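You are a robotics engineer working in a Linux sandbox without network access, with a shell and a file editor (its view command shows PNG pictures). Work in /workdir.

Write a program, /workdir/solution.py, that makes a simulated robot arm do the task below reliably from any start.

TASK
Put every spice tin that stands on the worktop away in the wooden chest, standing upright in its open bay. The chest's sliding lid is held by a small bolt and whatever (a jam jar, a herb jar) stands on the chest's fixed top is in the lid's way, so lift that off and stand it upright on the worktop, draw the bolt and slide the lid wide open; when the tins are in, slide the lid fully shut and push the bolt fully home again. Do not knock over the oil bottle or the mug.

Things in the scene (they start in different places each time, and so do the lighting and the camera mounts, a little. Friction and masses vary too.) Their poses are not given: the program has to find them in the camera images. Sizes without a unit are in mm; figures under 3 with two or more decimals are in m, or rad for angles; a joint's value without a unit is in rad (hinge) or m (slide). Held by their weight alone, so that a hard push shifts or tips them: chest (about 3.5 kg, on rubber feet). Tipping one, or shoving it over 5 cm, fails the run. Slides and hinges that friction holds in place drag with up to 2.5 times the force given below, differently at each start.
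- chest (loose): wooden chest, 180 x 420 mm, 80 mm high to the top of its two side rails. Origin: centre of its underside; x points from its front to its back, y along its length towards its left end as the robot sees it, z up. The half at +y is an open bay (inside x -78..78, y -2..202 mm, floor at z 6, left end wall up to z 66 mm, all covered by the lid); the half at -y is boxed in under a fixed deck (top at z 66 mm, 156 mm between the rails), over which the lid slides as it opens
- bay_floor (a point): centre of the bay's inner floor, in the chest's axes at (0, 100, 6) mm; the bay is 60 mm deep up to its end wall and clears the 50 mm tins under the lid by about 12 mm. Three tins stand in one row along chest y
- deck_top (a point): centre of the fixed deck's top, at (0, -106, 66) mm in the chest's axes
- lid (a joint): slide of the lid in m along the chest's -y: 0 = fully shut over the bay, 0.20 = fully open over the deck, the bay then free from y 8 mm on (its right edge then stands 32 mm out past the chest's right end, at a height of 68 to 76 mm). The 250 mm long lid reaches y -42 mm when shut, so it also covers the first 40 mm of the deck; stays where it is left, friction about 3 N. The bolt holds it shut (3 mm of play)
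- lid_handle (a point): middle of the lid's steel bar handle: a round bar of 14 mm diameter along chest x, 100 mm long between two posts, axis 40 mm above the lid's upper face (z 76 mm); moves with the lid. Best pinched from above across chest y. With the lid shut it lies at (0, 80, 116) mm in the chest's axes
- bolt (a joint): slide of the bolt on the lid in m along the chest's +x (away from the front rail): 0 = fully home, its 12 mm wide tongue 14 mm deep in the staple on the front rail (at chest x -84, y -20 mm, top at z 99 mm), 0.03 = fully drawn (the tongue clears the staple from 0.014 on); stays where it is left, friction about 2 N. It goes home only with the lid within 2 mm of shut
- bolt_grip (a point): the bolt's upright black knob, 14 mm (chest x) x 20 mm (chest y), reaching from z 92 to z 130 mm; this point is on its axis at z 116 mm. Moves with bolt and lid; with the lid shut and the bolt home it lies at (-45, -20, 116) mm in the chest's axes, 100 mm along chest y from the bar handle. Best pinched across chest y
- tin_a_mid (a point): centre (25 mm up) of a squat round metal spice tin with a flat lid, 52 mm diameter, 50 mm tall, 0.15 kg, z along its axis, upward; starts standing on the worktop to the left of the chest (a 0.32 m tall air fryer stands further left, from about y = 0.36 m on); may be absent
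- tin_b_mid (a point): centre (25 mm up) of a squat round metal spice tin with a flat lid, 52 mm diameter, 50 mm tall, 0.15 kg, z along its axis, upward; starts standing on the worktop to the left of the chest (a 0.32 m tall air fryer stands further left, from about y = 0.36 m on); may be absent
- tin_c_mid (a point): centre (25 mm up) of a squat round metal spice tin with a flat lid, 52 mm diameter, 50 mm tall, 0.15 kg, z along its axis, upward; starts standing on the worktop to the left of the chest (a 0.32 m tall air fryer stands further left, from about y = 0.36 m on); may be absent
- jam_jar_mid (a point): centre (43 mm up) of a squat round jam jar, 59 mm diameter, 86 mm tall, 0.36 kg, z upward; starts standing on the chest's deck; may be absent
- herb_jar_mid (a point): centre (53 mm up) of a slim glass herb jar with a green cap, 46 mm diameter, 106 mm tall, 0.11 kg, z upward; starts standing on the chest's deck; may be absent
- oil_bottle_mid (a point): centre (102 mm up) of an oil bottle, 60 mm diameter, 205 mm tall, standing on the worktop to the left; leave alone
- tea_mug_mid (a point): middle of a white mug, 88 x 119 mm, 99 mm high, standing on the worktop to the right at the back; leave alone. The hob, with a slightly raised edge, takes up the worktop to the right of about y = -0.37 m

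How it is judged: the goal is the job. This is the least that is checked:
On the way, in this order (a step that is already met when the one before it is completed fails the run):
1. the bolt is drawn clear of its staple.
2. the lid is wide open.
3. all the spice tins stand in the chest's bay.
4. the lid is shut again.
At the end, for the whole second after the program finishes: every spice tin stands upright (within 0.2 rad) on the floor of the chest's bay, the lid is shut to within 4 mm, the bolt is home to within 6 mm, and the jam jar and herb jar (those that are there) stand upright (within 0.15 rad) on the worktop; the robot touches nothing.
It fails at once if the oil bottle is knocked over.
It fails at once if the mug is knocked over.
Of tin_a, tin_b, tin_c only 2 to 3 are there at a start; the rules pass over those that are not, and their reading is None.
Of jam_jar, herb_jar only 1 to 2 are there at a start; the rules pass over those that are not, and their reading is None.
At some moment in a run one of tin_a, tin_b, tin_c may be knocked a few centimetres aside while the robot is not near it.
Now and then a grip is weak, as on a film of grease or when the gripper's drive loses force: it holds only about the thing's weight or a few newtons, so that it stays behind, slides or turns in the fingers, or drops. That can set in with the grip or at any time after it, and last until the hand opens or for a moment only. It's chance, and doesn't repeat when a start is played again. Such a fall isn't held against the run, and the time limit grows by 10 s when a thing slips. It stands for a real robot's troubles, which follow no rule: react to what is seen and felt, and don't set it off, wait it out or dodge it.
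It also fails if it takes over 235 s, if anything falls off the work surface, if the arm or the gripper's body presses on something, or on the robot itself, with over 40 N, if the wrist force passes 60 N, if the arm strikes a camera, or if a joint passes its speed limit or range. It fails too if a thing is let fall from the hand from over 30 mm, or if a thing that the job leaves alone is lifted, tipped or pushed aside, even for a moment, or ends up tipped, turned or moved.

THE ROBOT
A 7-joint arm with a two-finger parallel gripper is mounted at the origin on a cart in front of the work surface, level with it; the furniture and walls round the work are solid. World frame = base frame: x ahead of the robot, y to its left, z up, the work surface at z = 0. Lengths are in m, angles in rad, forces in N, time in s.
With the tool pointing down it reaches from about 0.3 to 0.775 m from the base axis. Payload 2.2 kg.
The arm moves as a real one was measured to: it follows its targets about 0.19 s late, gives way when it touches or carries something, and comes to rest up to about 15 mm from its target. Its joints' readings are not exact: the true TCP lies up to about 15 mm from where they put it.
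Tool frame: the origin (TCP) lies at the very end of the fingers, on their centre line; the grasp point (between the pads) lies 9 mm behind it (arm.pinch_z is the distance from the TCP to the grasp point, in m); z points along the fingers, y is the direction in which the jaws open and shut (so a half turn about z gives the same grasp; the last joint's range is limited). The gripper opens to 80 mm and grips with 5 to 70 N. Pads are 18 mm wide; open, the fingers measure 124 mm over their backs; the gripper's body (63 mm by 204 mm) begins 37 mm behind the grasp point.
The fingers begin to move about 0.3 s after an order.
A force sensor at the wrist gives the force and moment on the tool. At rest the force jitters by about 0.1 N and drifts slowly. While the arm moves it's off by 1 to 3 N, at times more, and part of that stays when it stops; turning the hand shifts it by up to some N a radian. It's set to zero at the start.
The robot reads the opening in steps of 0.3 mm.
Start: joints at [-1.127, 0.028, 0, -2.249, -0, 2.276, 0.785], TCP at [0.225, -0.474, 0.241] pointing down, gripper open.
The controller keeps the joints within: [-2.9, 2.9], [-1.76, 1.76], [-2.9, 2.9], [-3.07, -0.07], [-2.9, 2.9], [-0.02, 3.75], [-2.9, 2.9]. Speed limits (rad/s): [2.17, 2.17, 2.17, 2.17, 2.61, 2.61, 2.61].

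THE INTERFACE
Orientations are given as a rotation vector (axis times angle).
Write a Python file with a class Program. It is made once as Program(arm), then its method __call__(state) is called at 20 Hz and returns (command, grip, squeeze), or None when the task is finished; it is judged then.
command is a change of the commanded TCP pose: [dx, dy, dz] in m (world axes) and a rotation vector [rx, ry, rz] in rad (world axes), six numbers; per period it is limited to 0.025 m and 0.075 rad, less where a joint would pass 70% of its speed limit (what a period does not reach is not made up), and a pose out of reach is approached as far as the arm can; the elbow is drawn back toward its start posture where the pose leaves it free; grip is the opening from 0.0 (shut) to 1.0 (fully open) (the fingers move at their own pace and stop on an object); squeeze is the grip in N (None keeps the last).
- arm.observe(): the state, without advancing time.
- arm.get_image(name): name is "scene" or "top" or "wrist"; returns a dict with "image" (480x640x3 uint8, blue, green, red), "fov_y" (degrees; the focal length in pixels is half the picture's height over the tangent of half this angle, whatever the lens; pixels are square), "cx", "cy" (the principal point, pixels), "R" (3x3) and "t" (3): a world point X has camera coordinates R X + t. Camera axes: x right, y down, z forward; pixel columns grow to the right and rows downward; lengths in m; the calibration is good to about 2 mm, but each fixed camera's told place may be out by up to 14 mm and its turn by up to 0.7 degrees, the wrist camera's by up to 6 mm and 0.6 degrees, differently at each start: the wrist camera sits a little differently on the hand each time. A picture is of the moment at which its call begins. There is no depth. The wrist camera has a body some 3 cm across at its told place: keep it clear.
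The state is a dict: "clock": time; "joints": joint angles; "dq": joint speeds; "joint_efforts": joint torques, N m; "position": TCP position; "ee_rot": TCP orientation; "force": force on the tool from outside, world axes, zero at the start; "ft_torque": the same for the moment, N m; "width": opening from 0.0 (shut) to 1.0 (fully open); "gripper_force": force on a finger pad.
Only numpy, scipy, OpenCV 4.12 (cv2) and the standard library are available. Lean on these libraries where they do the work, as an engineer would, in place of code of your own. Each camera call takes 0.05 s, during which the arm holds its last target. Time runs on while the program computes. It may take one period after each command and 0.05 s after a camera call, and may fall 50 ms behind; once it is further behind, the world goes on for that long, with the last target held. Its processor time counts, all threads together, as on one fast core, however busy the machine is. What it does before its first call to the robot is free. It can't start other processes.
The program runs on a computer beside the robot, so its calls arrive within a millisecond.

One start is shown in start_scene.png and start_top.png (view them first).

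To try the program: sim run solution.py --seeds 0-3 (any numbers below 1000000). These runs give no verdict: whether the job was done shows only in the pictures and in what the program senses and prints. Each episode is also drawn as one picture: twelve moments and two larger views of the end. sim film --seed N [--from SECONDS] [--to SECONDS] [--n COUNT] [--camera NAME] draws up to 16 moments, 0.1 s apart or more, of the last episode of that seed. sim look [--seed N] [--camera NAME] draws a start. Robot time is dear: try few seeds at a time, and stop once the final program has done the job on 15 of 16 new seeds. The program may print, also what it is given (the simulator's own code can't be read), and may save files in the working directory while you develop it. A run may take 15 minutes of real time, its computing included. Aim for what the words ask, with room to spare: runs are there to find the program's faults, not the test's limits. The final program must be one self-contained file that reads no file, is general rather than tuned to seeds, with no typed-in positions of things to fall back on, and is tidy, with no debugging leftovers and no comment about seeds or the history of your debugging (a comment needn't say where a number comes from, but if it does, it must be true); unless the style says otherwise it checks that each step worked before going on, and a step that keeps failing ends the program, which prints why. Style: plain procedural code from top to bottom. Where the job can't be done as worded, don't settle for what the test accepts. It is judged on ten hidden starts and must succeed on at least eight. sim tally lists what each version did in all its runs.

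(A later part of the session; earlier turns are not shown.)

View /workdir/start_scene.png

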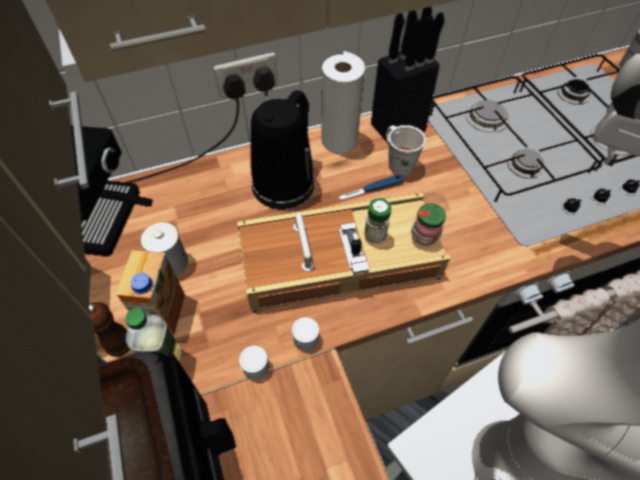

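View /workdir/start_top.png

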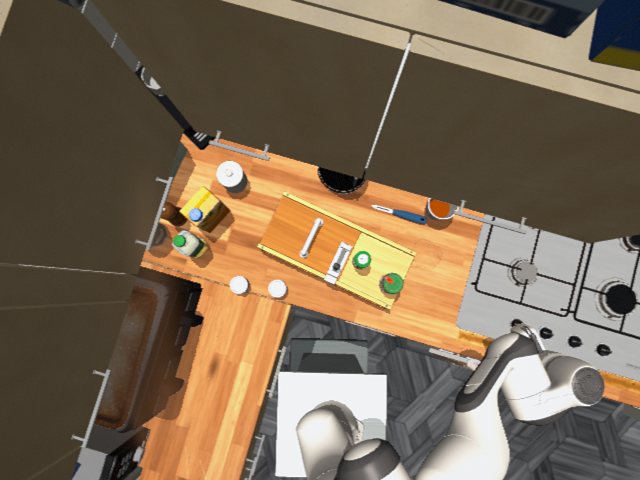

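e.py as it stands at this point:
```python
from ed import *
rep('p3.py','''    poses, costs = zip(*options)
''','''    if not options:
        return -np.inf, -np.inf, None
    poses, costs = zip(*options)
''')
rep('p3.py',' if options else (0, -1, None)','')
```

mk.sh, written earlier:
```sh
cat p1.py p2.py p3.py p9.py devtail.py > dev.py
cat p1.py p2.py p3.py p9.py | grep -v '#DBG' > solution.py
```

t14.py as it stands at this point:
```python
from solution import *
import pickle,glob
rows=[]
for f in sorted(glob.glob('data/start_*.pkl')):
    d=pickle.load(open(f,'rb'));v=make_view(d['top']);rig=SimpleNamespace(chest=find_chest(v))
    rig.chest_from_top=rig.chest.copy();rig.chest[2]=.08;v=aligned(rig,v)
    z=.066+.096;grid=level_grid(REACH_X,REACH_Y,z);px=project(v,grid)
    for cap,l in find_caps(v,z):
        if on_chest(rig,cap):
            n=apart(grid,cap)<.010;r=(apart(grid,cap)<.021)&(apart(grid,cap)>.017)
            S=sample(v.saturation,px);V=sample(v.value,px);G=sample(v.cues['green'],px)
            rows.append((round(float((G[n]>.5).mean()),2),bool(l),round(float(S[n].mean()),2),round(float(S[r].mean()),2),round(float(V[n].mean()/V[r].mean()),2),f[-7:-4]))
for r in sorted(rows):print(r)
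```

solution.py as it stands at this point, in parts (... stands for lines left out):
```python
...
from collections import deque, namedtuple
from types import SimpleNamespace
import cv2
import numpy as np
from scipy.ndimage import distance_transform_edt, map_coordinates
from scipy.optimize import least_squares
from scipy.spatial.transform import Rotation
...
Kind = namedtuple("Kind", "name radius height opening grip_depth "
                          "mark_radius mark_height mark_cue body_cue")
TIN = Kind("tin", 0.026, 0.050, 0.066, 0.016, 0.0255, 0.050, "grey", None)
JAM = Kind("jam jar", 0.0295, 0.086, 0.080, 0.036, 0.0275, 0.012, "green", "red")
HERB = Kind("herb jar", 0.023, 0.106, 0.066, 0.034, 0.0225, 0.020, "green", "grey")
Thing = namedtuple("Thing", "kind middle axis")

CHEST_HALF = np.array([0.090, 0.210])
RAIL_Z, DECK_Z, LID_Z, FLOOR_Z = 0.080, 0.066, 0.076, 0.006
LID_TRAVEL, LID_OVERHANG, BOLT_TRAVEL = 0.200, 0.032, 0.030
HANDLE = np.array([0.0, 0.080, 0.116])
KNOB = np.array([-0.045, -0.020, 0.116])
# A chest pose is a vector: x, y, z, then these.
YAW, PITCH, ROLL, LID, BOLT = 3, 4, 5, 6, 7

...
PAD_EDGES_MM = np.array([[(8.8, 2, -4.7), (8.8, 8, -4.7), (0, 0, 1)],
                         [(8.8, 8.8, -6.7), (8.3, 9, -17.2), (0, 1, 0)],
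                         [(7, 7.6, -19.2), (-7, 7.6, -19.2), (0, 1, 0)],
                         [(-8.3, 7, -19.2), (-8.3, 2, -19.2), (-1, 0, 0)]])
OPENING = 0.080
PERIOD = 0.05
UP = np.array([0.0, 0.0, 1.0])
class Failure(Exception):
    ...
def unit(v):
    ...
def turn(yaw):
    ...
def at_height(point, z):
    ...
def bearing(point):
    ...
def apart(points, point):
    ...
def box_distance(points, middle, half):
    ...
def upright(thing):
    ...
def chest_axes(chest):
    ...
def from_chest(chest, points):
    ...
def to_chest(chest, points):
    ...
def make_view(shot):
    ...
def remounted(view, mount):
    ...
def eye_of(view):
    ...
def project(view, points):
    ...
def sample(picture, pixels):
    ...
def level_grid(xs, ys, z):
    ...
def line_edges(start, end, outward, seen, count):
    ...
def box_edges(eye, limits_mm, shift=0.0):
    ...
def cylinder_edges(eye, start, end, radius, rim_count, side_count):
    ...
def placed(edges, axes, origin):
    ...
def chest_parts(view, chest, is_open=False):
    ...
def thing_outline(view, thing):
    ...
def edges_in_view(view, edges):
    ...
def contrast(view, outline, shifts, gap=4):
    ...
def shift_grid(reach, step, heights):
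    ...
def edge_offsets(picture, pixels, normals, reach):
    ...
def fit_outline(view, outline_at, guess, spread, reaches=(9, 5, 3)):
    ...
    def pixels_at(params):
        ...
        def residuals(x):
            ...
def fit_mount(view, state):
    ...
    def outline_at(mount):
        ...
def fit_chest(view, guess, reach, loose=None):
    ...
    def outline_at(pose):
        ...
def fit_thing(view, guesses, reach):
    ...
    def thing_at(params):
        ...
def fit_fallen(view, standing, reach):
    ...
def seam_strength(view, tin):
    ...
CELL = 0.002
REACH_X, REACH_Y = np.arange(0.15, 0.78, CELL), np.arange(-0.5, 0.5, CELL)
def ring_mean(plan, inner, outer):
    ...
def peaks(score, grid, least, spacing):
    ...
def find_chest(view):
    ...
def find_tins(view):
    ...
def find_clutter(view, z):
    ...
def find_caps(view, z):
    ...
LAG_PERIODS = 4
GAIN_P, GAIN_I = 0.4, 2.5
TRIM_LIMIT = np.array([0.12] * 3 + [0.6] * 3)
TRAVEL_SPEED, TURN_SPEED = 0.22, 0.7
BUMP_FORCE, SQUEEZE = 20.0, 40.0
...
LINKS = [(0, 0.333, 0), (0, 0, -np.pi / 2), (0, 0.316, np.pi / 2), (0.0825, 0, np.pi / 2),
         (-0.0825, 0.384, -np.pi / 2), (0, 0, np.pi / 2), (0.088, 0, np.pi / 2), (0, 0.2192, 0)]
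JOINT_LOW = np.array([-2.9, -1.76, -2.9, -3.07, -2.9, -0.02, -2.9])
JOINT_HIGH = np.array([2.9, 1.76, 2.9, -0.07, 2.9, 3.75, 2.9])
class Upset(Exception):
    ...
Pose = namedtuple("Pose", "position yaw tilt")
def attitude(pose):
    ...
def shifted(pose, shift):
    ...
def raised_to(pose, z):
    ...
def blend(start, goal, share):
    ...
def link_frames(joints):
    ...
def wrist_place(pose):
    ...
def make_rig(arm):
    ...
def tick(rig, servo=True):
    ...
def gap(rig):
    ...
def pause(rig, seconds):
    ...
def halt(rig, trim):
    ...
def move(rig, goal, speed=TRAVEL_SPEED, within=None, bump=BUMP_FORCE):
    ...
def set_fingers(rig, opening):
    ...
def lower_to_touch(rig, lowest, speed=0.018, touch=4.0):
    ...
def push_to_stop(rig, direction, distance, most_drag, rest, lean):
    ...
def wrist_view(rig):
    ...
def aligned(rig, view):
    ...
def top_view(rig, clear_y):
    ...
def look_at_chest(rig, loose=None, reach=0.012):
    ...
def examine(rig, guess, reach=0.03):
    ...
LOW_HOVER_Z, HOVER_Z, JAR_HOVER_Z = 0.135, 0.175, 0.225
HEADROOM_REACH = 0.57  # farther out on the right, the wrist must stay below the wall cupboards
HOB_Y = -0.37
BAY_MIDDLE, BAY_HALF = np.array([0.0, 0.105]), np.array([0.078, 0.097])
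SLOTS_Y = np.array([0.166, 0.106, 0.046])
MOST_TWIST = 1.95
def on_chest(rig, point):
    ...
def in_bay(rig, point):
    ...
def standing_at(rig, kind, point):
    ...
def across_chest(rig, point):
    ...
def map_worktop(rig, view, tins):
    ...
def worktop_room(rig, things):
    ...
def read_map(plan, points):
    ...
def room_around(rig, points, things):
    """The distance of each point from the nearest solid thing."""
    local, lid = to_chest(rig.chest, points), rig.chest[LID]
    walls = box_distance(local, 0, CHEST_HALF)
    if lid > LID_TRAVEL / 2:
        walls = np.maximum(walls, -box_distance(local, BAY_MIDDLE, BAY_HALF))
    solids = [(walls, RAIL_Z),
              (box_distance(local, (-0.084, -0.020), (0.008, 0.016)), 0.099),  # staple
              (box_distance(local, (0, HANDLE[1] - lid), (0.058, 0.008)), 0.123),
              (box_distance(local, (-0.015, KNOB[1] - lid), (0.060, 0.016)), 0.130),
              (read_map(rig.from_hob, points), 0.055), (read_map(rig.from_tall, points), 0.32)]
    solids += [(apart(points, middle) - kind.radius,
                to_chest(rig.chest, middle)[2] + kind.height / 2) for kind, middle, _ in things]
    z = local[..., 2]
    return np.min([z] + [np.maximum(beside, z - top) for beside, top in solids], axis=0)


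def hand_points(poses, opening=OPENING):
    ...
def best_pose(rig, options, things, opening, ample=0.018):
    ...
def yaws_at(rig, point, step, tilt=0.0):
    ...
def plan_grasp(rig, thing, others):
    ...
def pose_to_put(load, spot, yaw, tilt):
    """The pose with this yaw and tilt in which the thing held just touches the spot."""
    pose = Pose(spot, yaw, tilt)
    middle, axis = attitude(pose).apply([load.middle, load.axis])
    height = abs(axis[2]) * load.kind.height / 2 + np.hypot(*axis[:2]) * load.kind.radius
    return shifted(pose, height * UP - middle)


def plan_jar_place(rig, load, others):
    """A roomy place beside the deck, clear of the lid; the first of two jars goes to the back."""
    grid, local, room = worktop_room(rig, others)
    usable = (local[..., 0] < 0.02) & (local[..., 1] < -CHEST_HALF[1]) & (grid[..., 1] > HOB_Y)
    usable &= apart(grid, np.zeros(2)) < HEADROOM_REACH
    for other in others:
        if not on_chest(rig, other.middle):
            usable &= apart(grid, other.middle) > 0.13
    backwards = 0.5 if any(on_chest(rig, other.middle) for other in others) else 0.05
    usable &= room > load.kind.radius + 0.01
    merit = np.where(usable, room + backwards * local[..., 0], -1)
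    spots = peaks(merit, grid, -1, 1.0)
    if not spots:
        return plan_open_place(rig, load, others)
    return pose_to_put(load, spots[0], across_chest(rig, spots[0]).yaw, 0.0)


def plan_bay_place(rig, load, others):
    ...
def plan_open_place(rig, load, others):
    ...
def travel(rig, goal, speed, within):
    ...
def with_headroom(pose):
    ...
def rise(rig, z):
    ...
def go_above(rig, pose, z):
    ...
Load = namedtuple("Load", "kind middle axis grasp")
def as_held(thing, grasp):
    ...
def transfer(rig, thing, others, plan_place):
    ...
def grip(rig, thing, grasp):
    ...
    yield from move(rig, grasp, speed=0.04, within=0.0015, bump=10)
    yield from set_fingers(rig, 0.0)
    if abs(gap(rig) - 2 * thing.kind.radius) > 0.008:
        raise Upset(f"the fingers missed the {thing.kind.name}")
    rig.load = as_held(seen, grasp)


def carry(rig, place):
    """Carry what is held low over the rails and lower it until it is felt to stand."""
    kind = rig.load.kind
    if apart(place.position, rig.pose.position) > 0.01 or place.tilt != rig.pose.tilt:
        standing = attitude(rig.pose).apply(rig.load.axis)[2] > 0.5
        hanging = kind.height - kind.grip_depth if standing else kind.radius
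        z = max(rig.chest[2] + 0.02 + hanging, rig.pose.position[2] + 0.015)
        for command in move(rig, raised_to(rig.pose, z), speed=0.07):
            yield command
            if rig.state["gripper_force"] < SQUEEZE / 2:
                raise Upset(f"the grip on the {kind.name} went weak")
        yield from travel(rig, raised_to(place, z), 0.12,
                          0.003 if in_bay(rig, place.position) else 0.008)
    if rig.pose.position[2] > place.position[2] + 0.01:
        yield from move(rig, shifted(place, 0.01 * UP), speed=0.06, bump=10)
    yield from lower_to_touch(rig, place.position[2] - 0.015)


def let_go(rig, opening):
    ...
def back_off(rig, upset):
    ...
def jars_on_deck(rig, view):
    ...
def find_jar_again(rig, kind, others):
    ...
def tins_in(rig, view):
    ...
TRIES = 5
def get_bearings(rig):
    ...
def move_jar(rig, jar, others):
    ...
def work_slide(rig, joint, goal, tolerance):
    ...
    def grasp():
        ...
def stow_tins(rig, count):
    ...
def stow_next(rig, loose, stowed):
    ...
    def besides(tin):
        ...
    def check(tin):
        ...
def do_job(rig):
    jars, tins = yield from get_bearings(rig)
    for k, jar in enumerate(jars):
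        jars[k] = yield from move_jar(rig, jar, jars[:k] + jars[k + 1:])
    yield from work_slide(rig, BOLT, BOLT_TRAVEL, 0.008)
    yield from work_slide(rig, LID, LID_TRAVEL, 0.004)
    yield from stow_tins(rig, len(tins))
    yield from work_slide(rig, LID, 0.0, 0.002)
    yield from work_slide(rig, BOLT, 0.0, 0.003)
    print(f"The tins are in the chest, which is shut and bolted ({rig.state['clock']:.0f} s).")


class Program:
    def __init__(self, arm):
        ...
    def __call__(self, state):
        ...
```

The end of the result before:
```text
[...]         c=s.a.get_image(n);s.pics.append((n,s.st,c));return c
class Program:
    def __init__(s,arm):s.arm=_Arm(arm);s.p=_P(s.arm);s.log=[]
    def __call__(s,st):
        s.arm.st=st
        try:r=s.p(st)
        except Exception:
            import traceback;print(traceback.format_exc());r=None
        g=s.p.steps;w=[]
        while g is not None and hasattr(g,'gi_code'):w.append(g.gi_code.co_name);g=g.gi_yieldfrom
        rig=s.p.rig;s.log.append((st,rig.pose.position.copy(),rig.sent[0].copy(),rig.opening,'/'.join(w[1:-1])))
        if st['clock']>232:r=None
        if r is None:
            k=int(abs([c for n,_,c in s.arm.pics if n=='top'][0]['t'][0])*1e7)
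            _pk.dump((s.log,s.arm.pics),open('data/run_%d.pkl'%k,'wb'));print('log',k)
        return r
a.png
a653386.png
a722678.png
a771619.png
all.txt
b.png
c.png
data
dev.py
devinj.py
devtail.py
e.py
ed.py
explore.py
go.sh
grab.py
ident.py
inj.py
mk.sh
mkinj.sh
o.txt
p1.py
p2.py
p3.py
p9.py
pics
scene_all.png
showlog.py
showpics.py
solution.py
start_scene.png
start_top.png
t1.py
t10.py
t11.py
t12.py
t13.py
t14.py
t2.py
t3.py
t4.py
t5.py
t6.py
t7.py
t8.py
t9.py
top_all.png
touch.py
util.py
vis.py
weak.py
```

```bash
cd /workdir && cat grab.py; ls -t data/start_* | wc -l; sim run grab.py --seeds 209 | head -5; ls -t data/start_* | head -1
cat > t15.py <<'E'
from solution import *
import solution,pickle,glob,os
np.set_printoptions(precision=0,suppress=True,linewidth=200)
ims=[]
def no(*a):raise Failure('fallback')
solution.plan_open_place=no
for f in sorted(glob.glob('data/start_*.pkl'),key=os.path.getmtime)[::-1]:
    d=pickle.load(open(f,'rb'));v=make_view(d['top']);rig=SimpleNamespace(chest=find_chest(v),arm=SimpleNamespace(pinch_z=.009))
    rig.chest_from_top=rig.chest.copy();rig.chest[2]=.08;v=aligned(rig,v)
    tins=tins_in(rig,v);map_worktop(rig,v,tins);out=[];im=d['top']['image'].copy()
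    for kinds in ((HERB,JAM),(JAM,HERB)):
        jars=[standing_at(rig,k,from_chest(rig.chest,(0,y,0))) for k,y in zip(kinds,(-.17,-.09))]
        try:
            for k,j in enumerate(jars):
                g=across_chest(rig,j.middle);p=plan_jar_place(rig,as_held(j,g),[jars[1-k]]);jars[k]=standing_at(rig,j.kind,p.position)
                out.append((to_chest(rig.chest,p.position)[:2]*1e3,round(float(read_map(worktop_room(rig,[])[2],p.position[None])[0]-j.kind.radius)*1e3),round(np.hypot(*p.position[:2])*1e3)))
                if kinds[0] is HERB:cv2.circle(im,tuple(project(v,at_height(p.position,0)).astype(int)),8,(255,0,0))
        except Failure as e:out.append(str(e))
    print(rig.chest[[0,1,3]]*1e3,str(out).replace('array',''))
    ims.append(im[190:350,330:490])
cv2.imwrite('a.png',cv2.resize(np.vstack([np.hstack(ims[i*8:i*8+8]) for i in range(5)]),None,fx=1.3,fy=1.3))
E
python3 t15.py
```

View /workdir/a.png

```text
import pickle,time,numpy as np,os
class Program:
    def __init__(s,arm): s.arm=arm
    def __call__(s,st):
        d={n:s.arm.get_image(n) for n in('top','scene','wrist')}; d['state']=st
        k=len([f for f in os.listdir('data') if f.startswith('start')])
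        fn='data/start_%d.pkl'%int(abs(d['top']['t'][0])*1e7)
        pickle.dump(d,open(fn,'wb'));print(fn)
        np.set_printoptions(precision=4,suppress=True)
        for n in('top','scene','wrist'):
            c=d[n];R=np.array(c['R']);print(n,c['fov_y'],c['cx'],c['cy'],-R.T@c['t'],R.ravel(), list(c))
        print(st)
        return None
40
seed 209: ran (1.45 s)
  peaks (forces smoothed over 0.04 s; joint_speed as a share of its limit): {'wrist_N': 0.06, 'joint_speed': 0.0}
  printed:
    data/start_517277.pkl
    top 51.06706254705911 312.90115125461307 244.51371149100342 [0.3943 0.0398 1.4829] [-0.0121 -0.9999 -0.0049 -0.9931  0.0125 -0.1168  0.1168  0.0034 -0.9931] ['image', 'fov_y', 'cx', 'cy', 'R', 't']
data/start_517277.pkl
[ 498.  -28. -423.] [(([  20., -316.]), 50, 504), 'fallback', (([  20., -316.]), 44, 504), (([ -76., -405.]), 14, 450)]
[ 503.  -16. -383.] [(([  19., -318.]), 51, 513), 'fallback', (([  19., -318.]), 45, 513), (([ -88., -395.]), 16, 444)]
[ 507.  -11. -207.] [(([  19., -320.]), 55, 565), (([-121., -315.]), 48, 438), (([  19., -320.]), 48, 565), (([-121., -315.]), 55, 438)]
[ 497.  -16. -285.] [(([  19., -310.]), 44, 533), (([-116., -310.]), 43, 409), (([  19., -310.]), 38, 533), (([-116., -310.]), 50, 409)]
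[ 522.  -10. -212.] [(([  17., -309.]), 43, 570), (([-136., -298.]), 42, 425), (([  17., -309.]), 36, 570), (([-136., -298.]), 48, 425)]
[ 511.  -32. -251.] [(([  20., -317.]), 50, 568), (([-122., -312.]), 47, 438), (([  20., -317.]), 43, 568), (([-122., -312.]), 53, 438)]
[ 484.  -19. -199.] [(([  19., -315.]), 50, 551), (([-119., -310.]), 44, 429), (([  19., -315.]), 44, 551), (([-119., -310.]), 51, 429)]
[ 502.   -4. -365.] [(([  19., -313.]), 48, 509), (([ -94., -382.]), 12, 430), (([  19., -313.]), 42, 509), (([ -94., -382.]), 18, 430)]
[ 513.  -24. -347.] [(([  20., -312.]), 47, 535), (([-102., -356.]), 23, 439), (([  20., -312.]), 40, 535), (([-102., -356.]), 29, 439)]
[ 501.  -14. -387.] [(([  19., -316.]), 51, 509), (([-107., -286.]), 17, 378), (([  19., -316.]), 44, 509), (([-107., -286.]), 23, 378)]
[ 492.   10. -404.] [(([  19., -320.]), 54, 482), 'fallback', (([  19., -320.]), 47, 482), (([ -73., -414.]), 13, 431)]
[ 496.  -26. -215.] [(([  18., -311.]), 45, 559), (([-126., -304.]), 42, 427), (([  18., -311.]), 38, 559), (([-126., -304.]), 49, 427)]
[ 507.  -21. -391.] [(([  18., -310.]), 44, 513), (([ -97., -372.]), 13, 429), (([  18., -310.]), 38, 513), (([ -97., -372.]), 20, 429)]
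[ 498.  -18. -224.] [(([  19., -308.]), 42, 552), (([-122., -301.]), 36, 422), (([  19., -308.]), 35, 552), (([-122., -301.]), 43, 422)]
[ 496.   -7. -379.] [(([  19., -319.]), 53, 503), (([ -86., -395.]), 12, 436), (([  19., -319.]), 47, 503), (([ -86., -395.]), 18, 436)]
[ 488.  -18. -334.] [(([  20., -313.]), 48, 515), (([-104., -354.]), 24, 420), (([  20., -313.]), 41, 515), (([-104., -354.]), 31, 420)]
[ 533.   -7. -284.] [(([  19., -321.]), 54, 562), (([-111., -317.]), 46, 439), (([  19., -321.]), 47, 562), (([-111., -317.]), 52, 439)]
[ 516.  -20. -373.] [(([  18., -307.]), 40, 525), (([-111., -288.]), 20, 395), (([  18., -307.]), 33, 525), (([-111., -288.]), 27, 395)]
[ 495.  -35. -297.] [(([  19., -311.]), 46, 541), (([-111., -309.]), 40, 421), (([  19., -311.]), 40, 541), (([-111., -309.]), 46, 421)]
[ 488.  -26. -309.] [(([  18., -313.]), 46, 526), (([-112., -306.]), 37, 404), (([  18., -313.]), 40, 526), (([-112., -306.]), 43, 404)]
[ 511.  -48. -276.] [(([  19., -306.]), 41, 566), (([-120., -306.]), 40, 440), (([  19., -306.]), 34, 566), (([-120., -306.]), 47, 440)]
[ 508.    4. -377.] [(([  19., -324.]), 59, 507), (([-108., -292.]), 23, 377), (([  19., -324.]), 52, 507), (([-108., -292.]), 29, 377)]
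[ 490.    7. -216.] [(([  19., -321.]), 54, 538), (([-117., -316.]), 49, 414), (([  19., -321.]), 48, 538), (([-117., -316.]), 55, 414)]
[ 513.    8. -392.] [(([  18., -319.]), 54, 503), (([-109., -290.]), 21, 372), (([  18., -319.]), 47, 503), (([-109., -290.]), 27, 372)]
[ 487.   15. -219.] [(([  19., -320.]), 54, 530), (([-111., -316.]), 48, 411), (([  19., -320.]), 48, 530), (([-111., -316.]), 54, 411)]
[ 500.  -13. -245.] [(([  20., -318.]), 51, 549), (([-115., -314.]), 47, 426), (([  20., -318.]), 45, 549), (([-115., -314.]), 53, 426)]
[ 491.  -43. -265.] [(([  18., -309.]), 43, 550), (([-123., -306.]), 42, 423), (([  18., -309.]), 36, 550), (([-123., -306.]), 49, 423)]
[ 504.  -22. -289.] [(([  19., -304.]), 39, 540), (([-111., -301.]), 30, 418), (([  19., -304.]), 32, 540), (([-111., -301.]), 37, 418)]
[ 497.   14. -414.] [(([  19., -320.]), 54, 480), 'fallback', (([  19., -320.]), 47, 480), (([ -69., -428.]), 14, 437)]
[ 466.  -16. -392.] [(([  19., -314.]), 47, 481), 'fallback', (([  19., -314.]), 41, 481), (([ -83., -395.]), 16, 423)]
[ 494.  -42. -283.] [(([  19., -307.]), 42, 546), (([-111., -311.]), 38, 431), (([  19., -307.]), 35, 546), (([-111., -311.]), 44, 431)]
[ 497.  -23. -344.] [(([  18., -322.]), 55, 524), (([-101., -373.]), 20, 438), (([  18., -322.]), 49, 524), (([-101., -373.]), 27, 438)]
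[ 511.  -20. -343.] [(([  19., -318.]), 53, 533), (([-107., -354.]), 29, 432), (([  19., -318.]), 47, 533), (([-107., -354.]), 36, 432)]
[ 512.  -34. -230.] [(([  14., -314.]), 49, 568), (([-130., -306.]), 46, 437), (([  14., -314.]), 42, 568), (([-130., -306.]), 53, 437)]
[ 512.  -41. -325.] [(([  19., -307.]), 40, 549), (([-113., -309.]), 41, 427), (([  19., -307.]), 34, 549), (([-113., -309.]), 48, 427)]
[ 510.   16. -426.] [(([  19., -317.]), 52, 485), 'fallback', (([  19., -317.]), 45, 485), (([ -73., -409.]), 13, 426)]
[ 488.  -26. -319.] [(([  18., -305.]), 40, 521), (([-112., -300.]), 30, 399), (([  18., -305.]), 34, 521), (([-112., -300.]), 36, 399)]
[ 514.  -35. -242.] [(([  20., -305.]), 40, 570), (([-132., -300.]), 40, 430), (([  20., -305.]), 34, 570), (([-132., -300.]), 47, 430)]
[ 500.   -2. -229.] [(([  20., -306.]), 41, 543), (([-123., -302.]), 39, 411), (([  20., -306.]), 34, 543), (([-123., -302.]), 45, 411)]
[ 505.  -32. -411.] [(([  20., -318.]), 53, 517), (([-107., -288.]), 17, 387), (([  20., -318.]), 46, 517), (([-107., -288.]), 23, 387)]
[ 508.   -3. -353.] [(([  19., -313.]), 48, 517), (([ -97., -375.]), 13, 432), (([  19., -313.]), 42, 517), (([ -97., -375.]), 19, 432)]
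```

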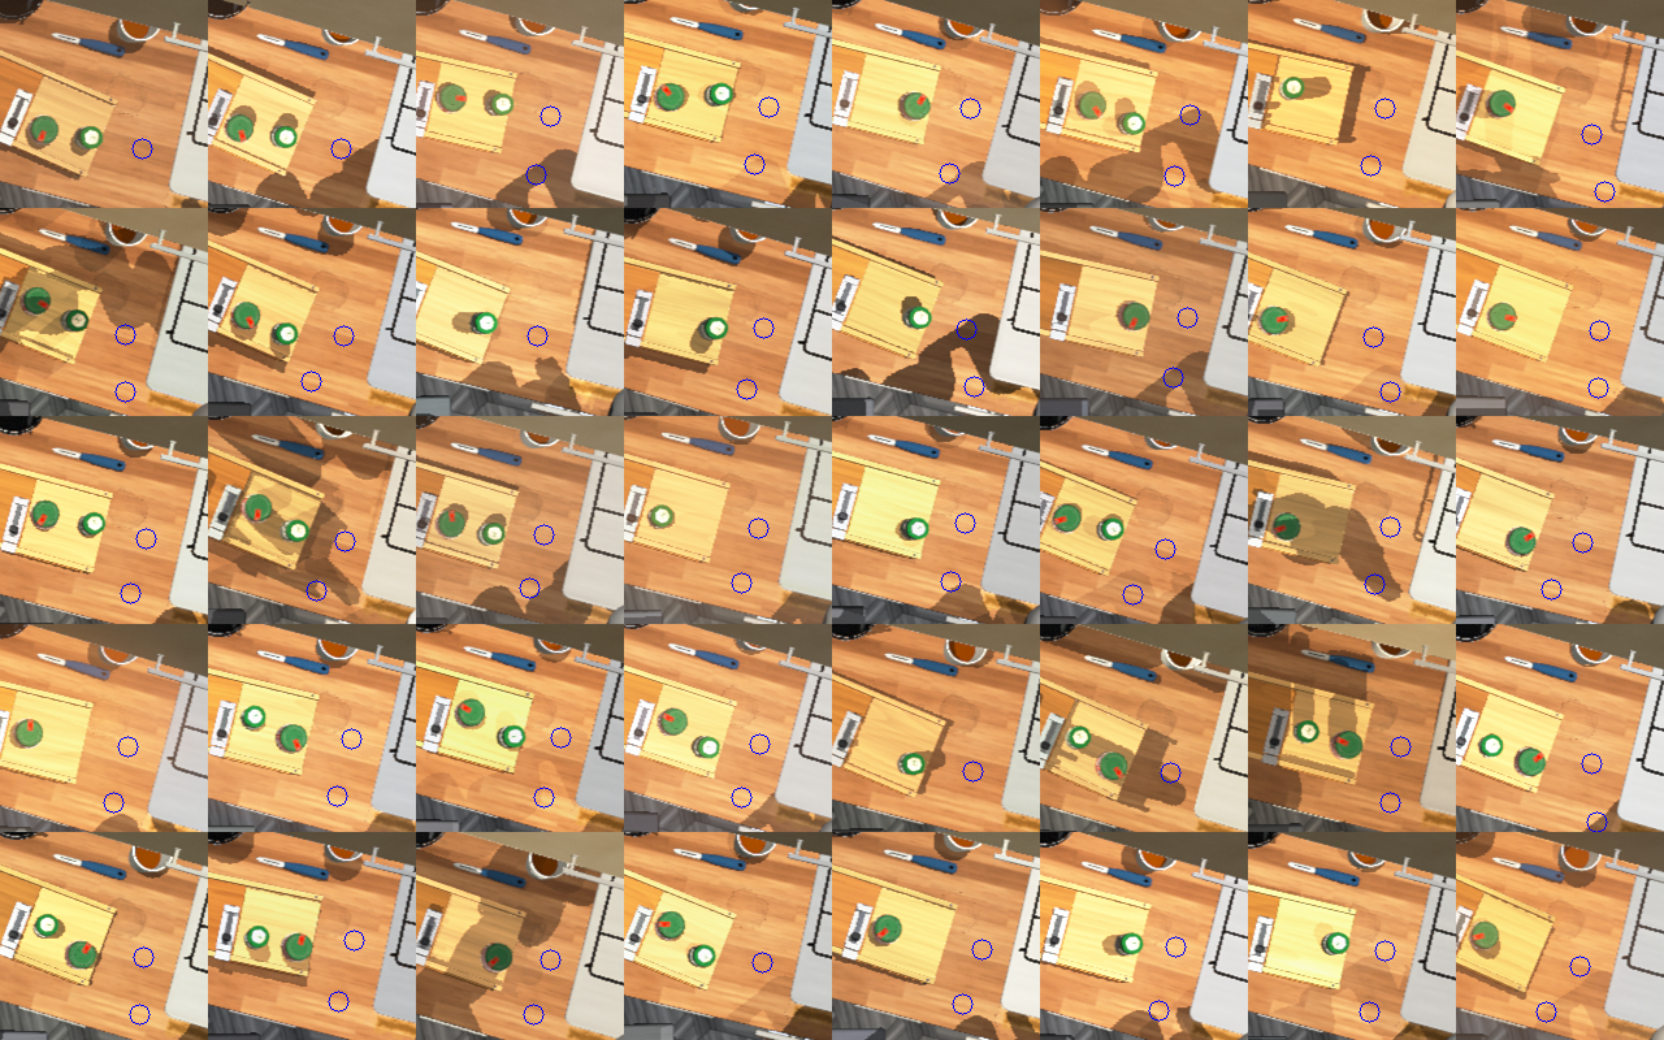

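```bash
cd /workdir && cat > e.py <<'E'
from ed import *
between('p3.py','def plan_jar_place','    spots = peaks(merit, grid, -1, 1.0)','''def plan_jar_place(rig, load, others):
    """A roomy place beside the deck, clear of the lid; the first of two jars goes to the back."""
    grid, local, room = worktop_room(rig, others)
    reach = apart(grid, np.zeros(2))
    usable = (local[..., 1] < -CHEST_HALF[1]) & (grid[..., 1] > HOB_Y)
    usable &= (reach < HEADROOM_REACH - 0.02) & (room > load.kind.radius + 0.01)
    for other in others:
        if not on_chest(rig, other.middle):
            usable &= apart(grid, other.middle) > 0.13
    backwards = 0.5 if any(on_chest(rig, other.middle) for other in others) else 0.05
    merit = np.where(usable, room + backwards * local[..., 0], -1)
''')
E
cat ed.py; python3 e.py; grep -n -A20 "def plan_jar_place" p3.py
cat > e.py <<'E'
from ed import *
rep('p3.py','''def carry(rig, place):
    """Carry what is held low over the rails and lower it until it is felt to stand."""
''','''def height_to_clear(rig, goal):
    """The top of the rails, or of the lid's knob and handle if what is held has to pass them."""
    way = to_chest(rig.chest, np.linspace(rig.pose.position, goal, 30))
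    fittings = box_distance(way, (0, 0.026 - rig.chest[LID]), (0.075, 0.062))
    return rig.chest[2] + (KNOB_TOP_Z - RAIL_Z if fittings.min() < rig.load.kind.radius else 0)


def carry(rig, place):
    """Carry what is held low over the chest and lower it until it is felt to stand."""
''')
rep('p3.py','z = max(rig.chest[2] + 0.02 + hanging,','z = max(height_to_clear(rig, place.position) + 0.02 + hanging,')
rep('p3.py','(0.060, 0.016)), 0.130)','(0.060, 0.016)), KNOB_TOP_Z)')
rep('p1.py','RAIL_Z, DECK_Z, LID_Z, FLOOR_Z = 0.080, 0.066, 0.076, 0.006','RAIL_Z, DECK_Z, LID_Z, FLOOR_Z, KNOB_TOP_Z = 0.080, 0.066, 0.076, 0.006, 0.130')
rep('p3.py','jars[:k] + jars[k + 1:])','jars[:k] + jars[k + 1:] + tins)')
rep('t15.py',"                if kinds[0] is HERB:","""                if k==0 and j.kind is JAM:cv2.polylines(im,[project(v,attitude(p).apply([(.032,.102,0),(-.032,.102,0),(-.032,-.102,0),(.032,-.102,0)])+at_height(p.position,.099)).astype(np.int32)],True,(0,0,255))
                if kinds[0] is HERB:""")
E
python3 e.py; sh mk.sh; awk 'length>100' solution.py;python3 t15.py
```

View /workdir/a.png

```text
def rep(f,*pairs):
    s=open(f).read()
    for a,b in zip(pairs[::2],pairs[1::2]):
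        assert s.count(a)==1,(s.count(a),a)
        s=s.replace(a,b)
    open(f,'w').write(s)
def between(f,a,b,new):
    s=open(f).read();i=s.index(a);j=s.index(b,i) if b else len(s);open(f,'w').write(s[:i]+new+s[j:])
220:def plan_jar_place(rig, load, others):
221-    """A roomy place beside the deck, clear of the lid; the first of two jars goes to the back."""
222-    grid, local, room = worktop_room(rig, others)
223-    reach = apart(grid, np.zeros(2))
224-    usable = (local[..., 1] < -CHEST_HALF[1]) & (grid[..., 1] > HOB_Y)
225-    usable &= (reach < HEADROOM_REACH - 0.02) & (room > load.kind.radius + 0.01)
226-    for other in others:
227-        if not on_chest(rig, other.middle):
228-            usable &= apart(grid, other.middle) > 0.13
229-    backwards = 0.5 if any(on_chest(rig, other.middle) for other in others) else 0.05
230-    merit = np.where(usable, room + backwards * local[..., 0], -1)
231-    spots = peaks(merit, grid, -1, 1.0)
232-    if not spots:
233-        return plan_open_place(rig, load, others)
234-    return pose_to_put(load, spots[0], across_chest(rig, spots[0]).yaw, 0.0)
235-
236-
237-def plan_bay_place(rig, load, others):
238-    """The next free place in the row, or one off the row if a dropped tin is in the way."""
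239-    options = []
240-    for local in level_grid(np.arange(-4, 5) * 0.011, np.linspace(0.046, 0.166, 9), FLOOR_Z):
[ 498.  -28. -423.] [(([  68., -312.]), 47, 550), (([ -62., -315.]), 40, 426), (([  68., -312.]), 40, 550), (([ -62., -315.]), 46, 426)]
[ 503.  -16. -383.] [(([  57., -315.]), 48, 548), (([ -74., -308.]), 35, 421), (([  57., -315.]), 42, 548), (([ -74., -308.]), 42, 421)]
[ 507.  -11. -207.] [(([   3., -319.]), 54, 550), (([-127., -314.]), 43, 432), (([   3., -319.]), 48, 550), (([-127., -314.]), 50, 432)]
[ 497.  -16. -285.] [(([  36., -309.]), 43, 548), (([-116., -310.]), 43, 409), (([  36., -309.]), 37, 548), (([-116., -310.]), 50, 409)]
[ 522.  -10. -212.] [(([  -3., -308.]), 43, 550), (([-136., -298.]), 42, 425), (([  -3., -308.]), 36, 550), (([-136., -298.]), 48, 425)]
[ 511.  -32. -251.] [(([  -1., -316.]), 50, 549), (([-131., -302.]), 41, 426), (([  -1., -316.]), 44, 549), (([-131., -302.]), 47, 426)]
[ 484.  -19. -199.] [(([  17., -315.]), 50, 550), (([-119., -310.]), 44, 429), (([  17., -315.]), 44, 550), (([-119., -310.]), 51, 429)]
[ 502.   -4. -365.] [(([  61., -312.]), 46, 549), (([ -69., -319.]), 44, 427), (([  61., -312.]), 40, 549), (([ -69., -319.]), 51, 427)]
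[ 513.  -24. -347.] [(([  33., -313.]), 47, 548), (([ -97., -307.]), 33, 424), (([  33., -313.]), 40, 548), (([ -97., -307.]), 39, 424)]
[ 501.  -14. -387.] [(([  62., -314.]), 47, 549), (([ -68., -324.]), 50, 428), (([  62., -314.]), 41, 549), (([ -68., -324.]), 57, 428)]
[ 492.   10. -404.] [(([  88., -314.]), 47, 549), (([ -42., -324.]), 52, 425), (([  88., -314.]), 41, 549), (([ -42., -324.]), 59, 425)]
[ 496.  -26. -215.] [(([   8., -311.]), 45, 550), (([-126., -304.]), 42, 427), (([   8., -311.]), 39, 550), (([-126., -304.]), 49, 427)]
[ 507.  -21. -391.] [(([  56., -307.]), 41, 549), (([ -74., -317.]), 44, 428), (([  56., -307.]), 34, 549), (([ -74., -317.]), 50, 428)]
[ 498.  -18. -224.] [(([  17., -306.]), 41, 549), (([-122., -301.]), 36, 422), (([  17., -306.]), 35, 549), (([-122., -301.]), 43, 422)]
[ 496.   -7. -379.] [(([  68., -317.]), 50, 549), (([ -63., -319.]), 45, 425), (([  68., -317.]), 43, 549), (([ -63., -319.]), 52, 425)]
[ 488.  -18. -334.] [(([  56., -313.]), 47, 550), (([ -82., -319.]), 47, 423), (([  56., -313.]), 41, 550), (([ -82., -319.]), 54, 423)]
[ 533.   -7. -284.] [(([   7., -320.]), 54, 550), (([-122., -299.]), 34, 422), (([   7., -320.]), 48, 550), (([-122., -299.]), 41, 422)]
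[ 516.  -20. -373.] [(([  45., -303.]), 38, 549), (([ -86., -313.]), 42, 427), (([  45., -303.]), 31, 549), (([ -86., -313.]), 48, 427)]
[ 495.  -35. -297.] [(([  29., -310.]), 45, 550), (([-108., -312.]), 42, 426), (([  29., -310.]), 39, 550), (([-108., -312.]), 49, 426)]
[ 488.  -26. -309.] [(([  43., -311.]), 46, 549), (([-103., -316.]), 45, 417), (([  43., -311.]), 39, 549), (([-103., -316.]), 51, 417)]
[ 511.  -48. -276.] [(([   1., -307.]), 40, 549), (([-129., -296.]), 33, 427), (([   1., -307.]), 34, 549), (([-129., -296.]), 40, 427)]
[ 508.    4. -377.] [(([  63., -321.]), 56, 549), (([ -68., -328.]), 55, 426), (([  63., -321.]), 50, 549), (([ -68., -328.]), 62, 426)]
[ 490.    7. -216.] [(([  31., -320.]), 55, 549), (([-117., -316.]), 49, 414), (([  31., -320.]), 49, 549), (([-117., -316.]), 55, 414)]
[ 513.    8. -392.] [(([  67., -317.]), 50, 550), (([ -68., -325.]), 53, 421), (([  67., -317.]), 43, 550), (([ -68., -325.]), 60, 421)]
[ 487.   15. -219.] [(([  40., -320.]), 55, 549), (([-111., -316.]), 48, 411), (([  40., -320.]), 48, 549), (([-111., -316.]), 54, 411)]
[ 500.  -13. -245.] [(([  21., -315.]), 50, 550), (([-115., -314.]), 47, 426), (([  21., -315.]), 44, 550), (([-115., -314.]), 53, 426)]
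[ 491.  -43. -265.] [(([  18., -307.]), 42, 549), (([-123., -306.]), 42, 423), (([  18., -307.]), 36, 549), (([-123., -306.]), 49, 423)]
[ 504.  -22. -289.] [(([  29., -303.]), 38, 549), (([-101., -308.]), 36, 431), (([  29., -303.]), 31, 549), (([-101., -308.]), 43, 431)]
[ 497.   14. -414.] [(([  91., -314.]), 48, 550), (([ -40., -326.]), 52, 425), (([  91., -314.]), 41, 550), (([ -40., -326.]), 59, 425)]
[ 466.  -16. -392.] [(([  92., -308.]), 43, 549), (([ -56., -319.]), 48, 412), (([  92., -308.]), 36, 549), (([ -56., -319.]), 54, 412)]
[ 494.  -42. -283.] [(([  21., -308.]), 42, 549), (([-110., -309.]), 39, 431), (([  21., -308.]), 35, 549), (([-110., -309.]), 45, 431)]
[ 497.  -23. -344.] [(([  46., -321.]), 54, 550), (([ -84., -314.]), 43, 426), (([  46., -321.]), 47, 550), (([ -84., -314.]), 49, 426)]
[ 511.  -20. -343.] [(([  35., -316.]), 51, 548), (([ -95., -329.]), 43, 431), (([  35., -316.]), 45, 548), (([ -95., -329.]), 50, 431)]
[ 512.  -34. -230.] [(([  -7., -312.]), 47, 549), (([-137., -295.]), 40, 426), (([  -7., -312.]), 41, 549), (([-137., -295.]), 47, 426)]
[ 512.  -41. -325.] [(([  19., -307.]), 40, 549), (([-113., -309.]), 41, 427), (([  19., -307.]), 34, 549), (([-113., -309.]), 48, 427)]
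[ 510.   16. -426.] [(([  84., -311.]), 46, 549), (([ -47., -322.]), 50, 422), (([  84., -311.]), 40, 549), (([ -47., -322.]), 57, 422)]
[ 488.  -26. -319.] [(([  48., -306.]), 40, 550), (([-100., -311.]), 40, 414), (([  48., -306.]), 33, 550), (([-100., -311.]), 46, 414)]
[ 514.  -35. -242.] [(([  -2., -307.]), 41, 550), (([-132., -298.]), 40, 429), (([  -2., -307.]), 34, 550), (([-132., -298.]), 47, 429)]
[ 500.   -2. -229.] [(([  26., -306.]), 41, 549), (([-123., -302.]), 39, 411), (([  26., -306.]), 35, 549), (([-123., -302.]), 45, 411)]
[ 505.  -32. -411.] [(([  54., -317.]), 50, 549), (([ -76., -319.]), 42, 426), (([  54., -317.]), 43, 549), (([ -76., -319.]), 48, 426)]
[ 508.   -3. -353.] [(([  53., -312.]), 46, 549), (([ -78., -311.]), 39, 424), (([  53., -312.]), 40, 549), (([ -78., -311.]), 46, 424)]
```

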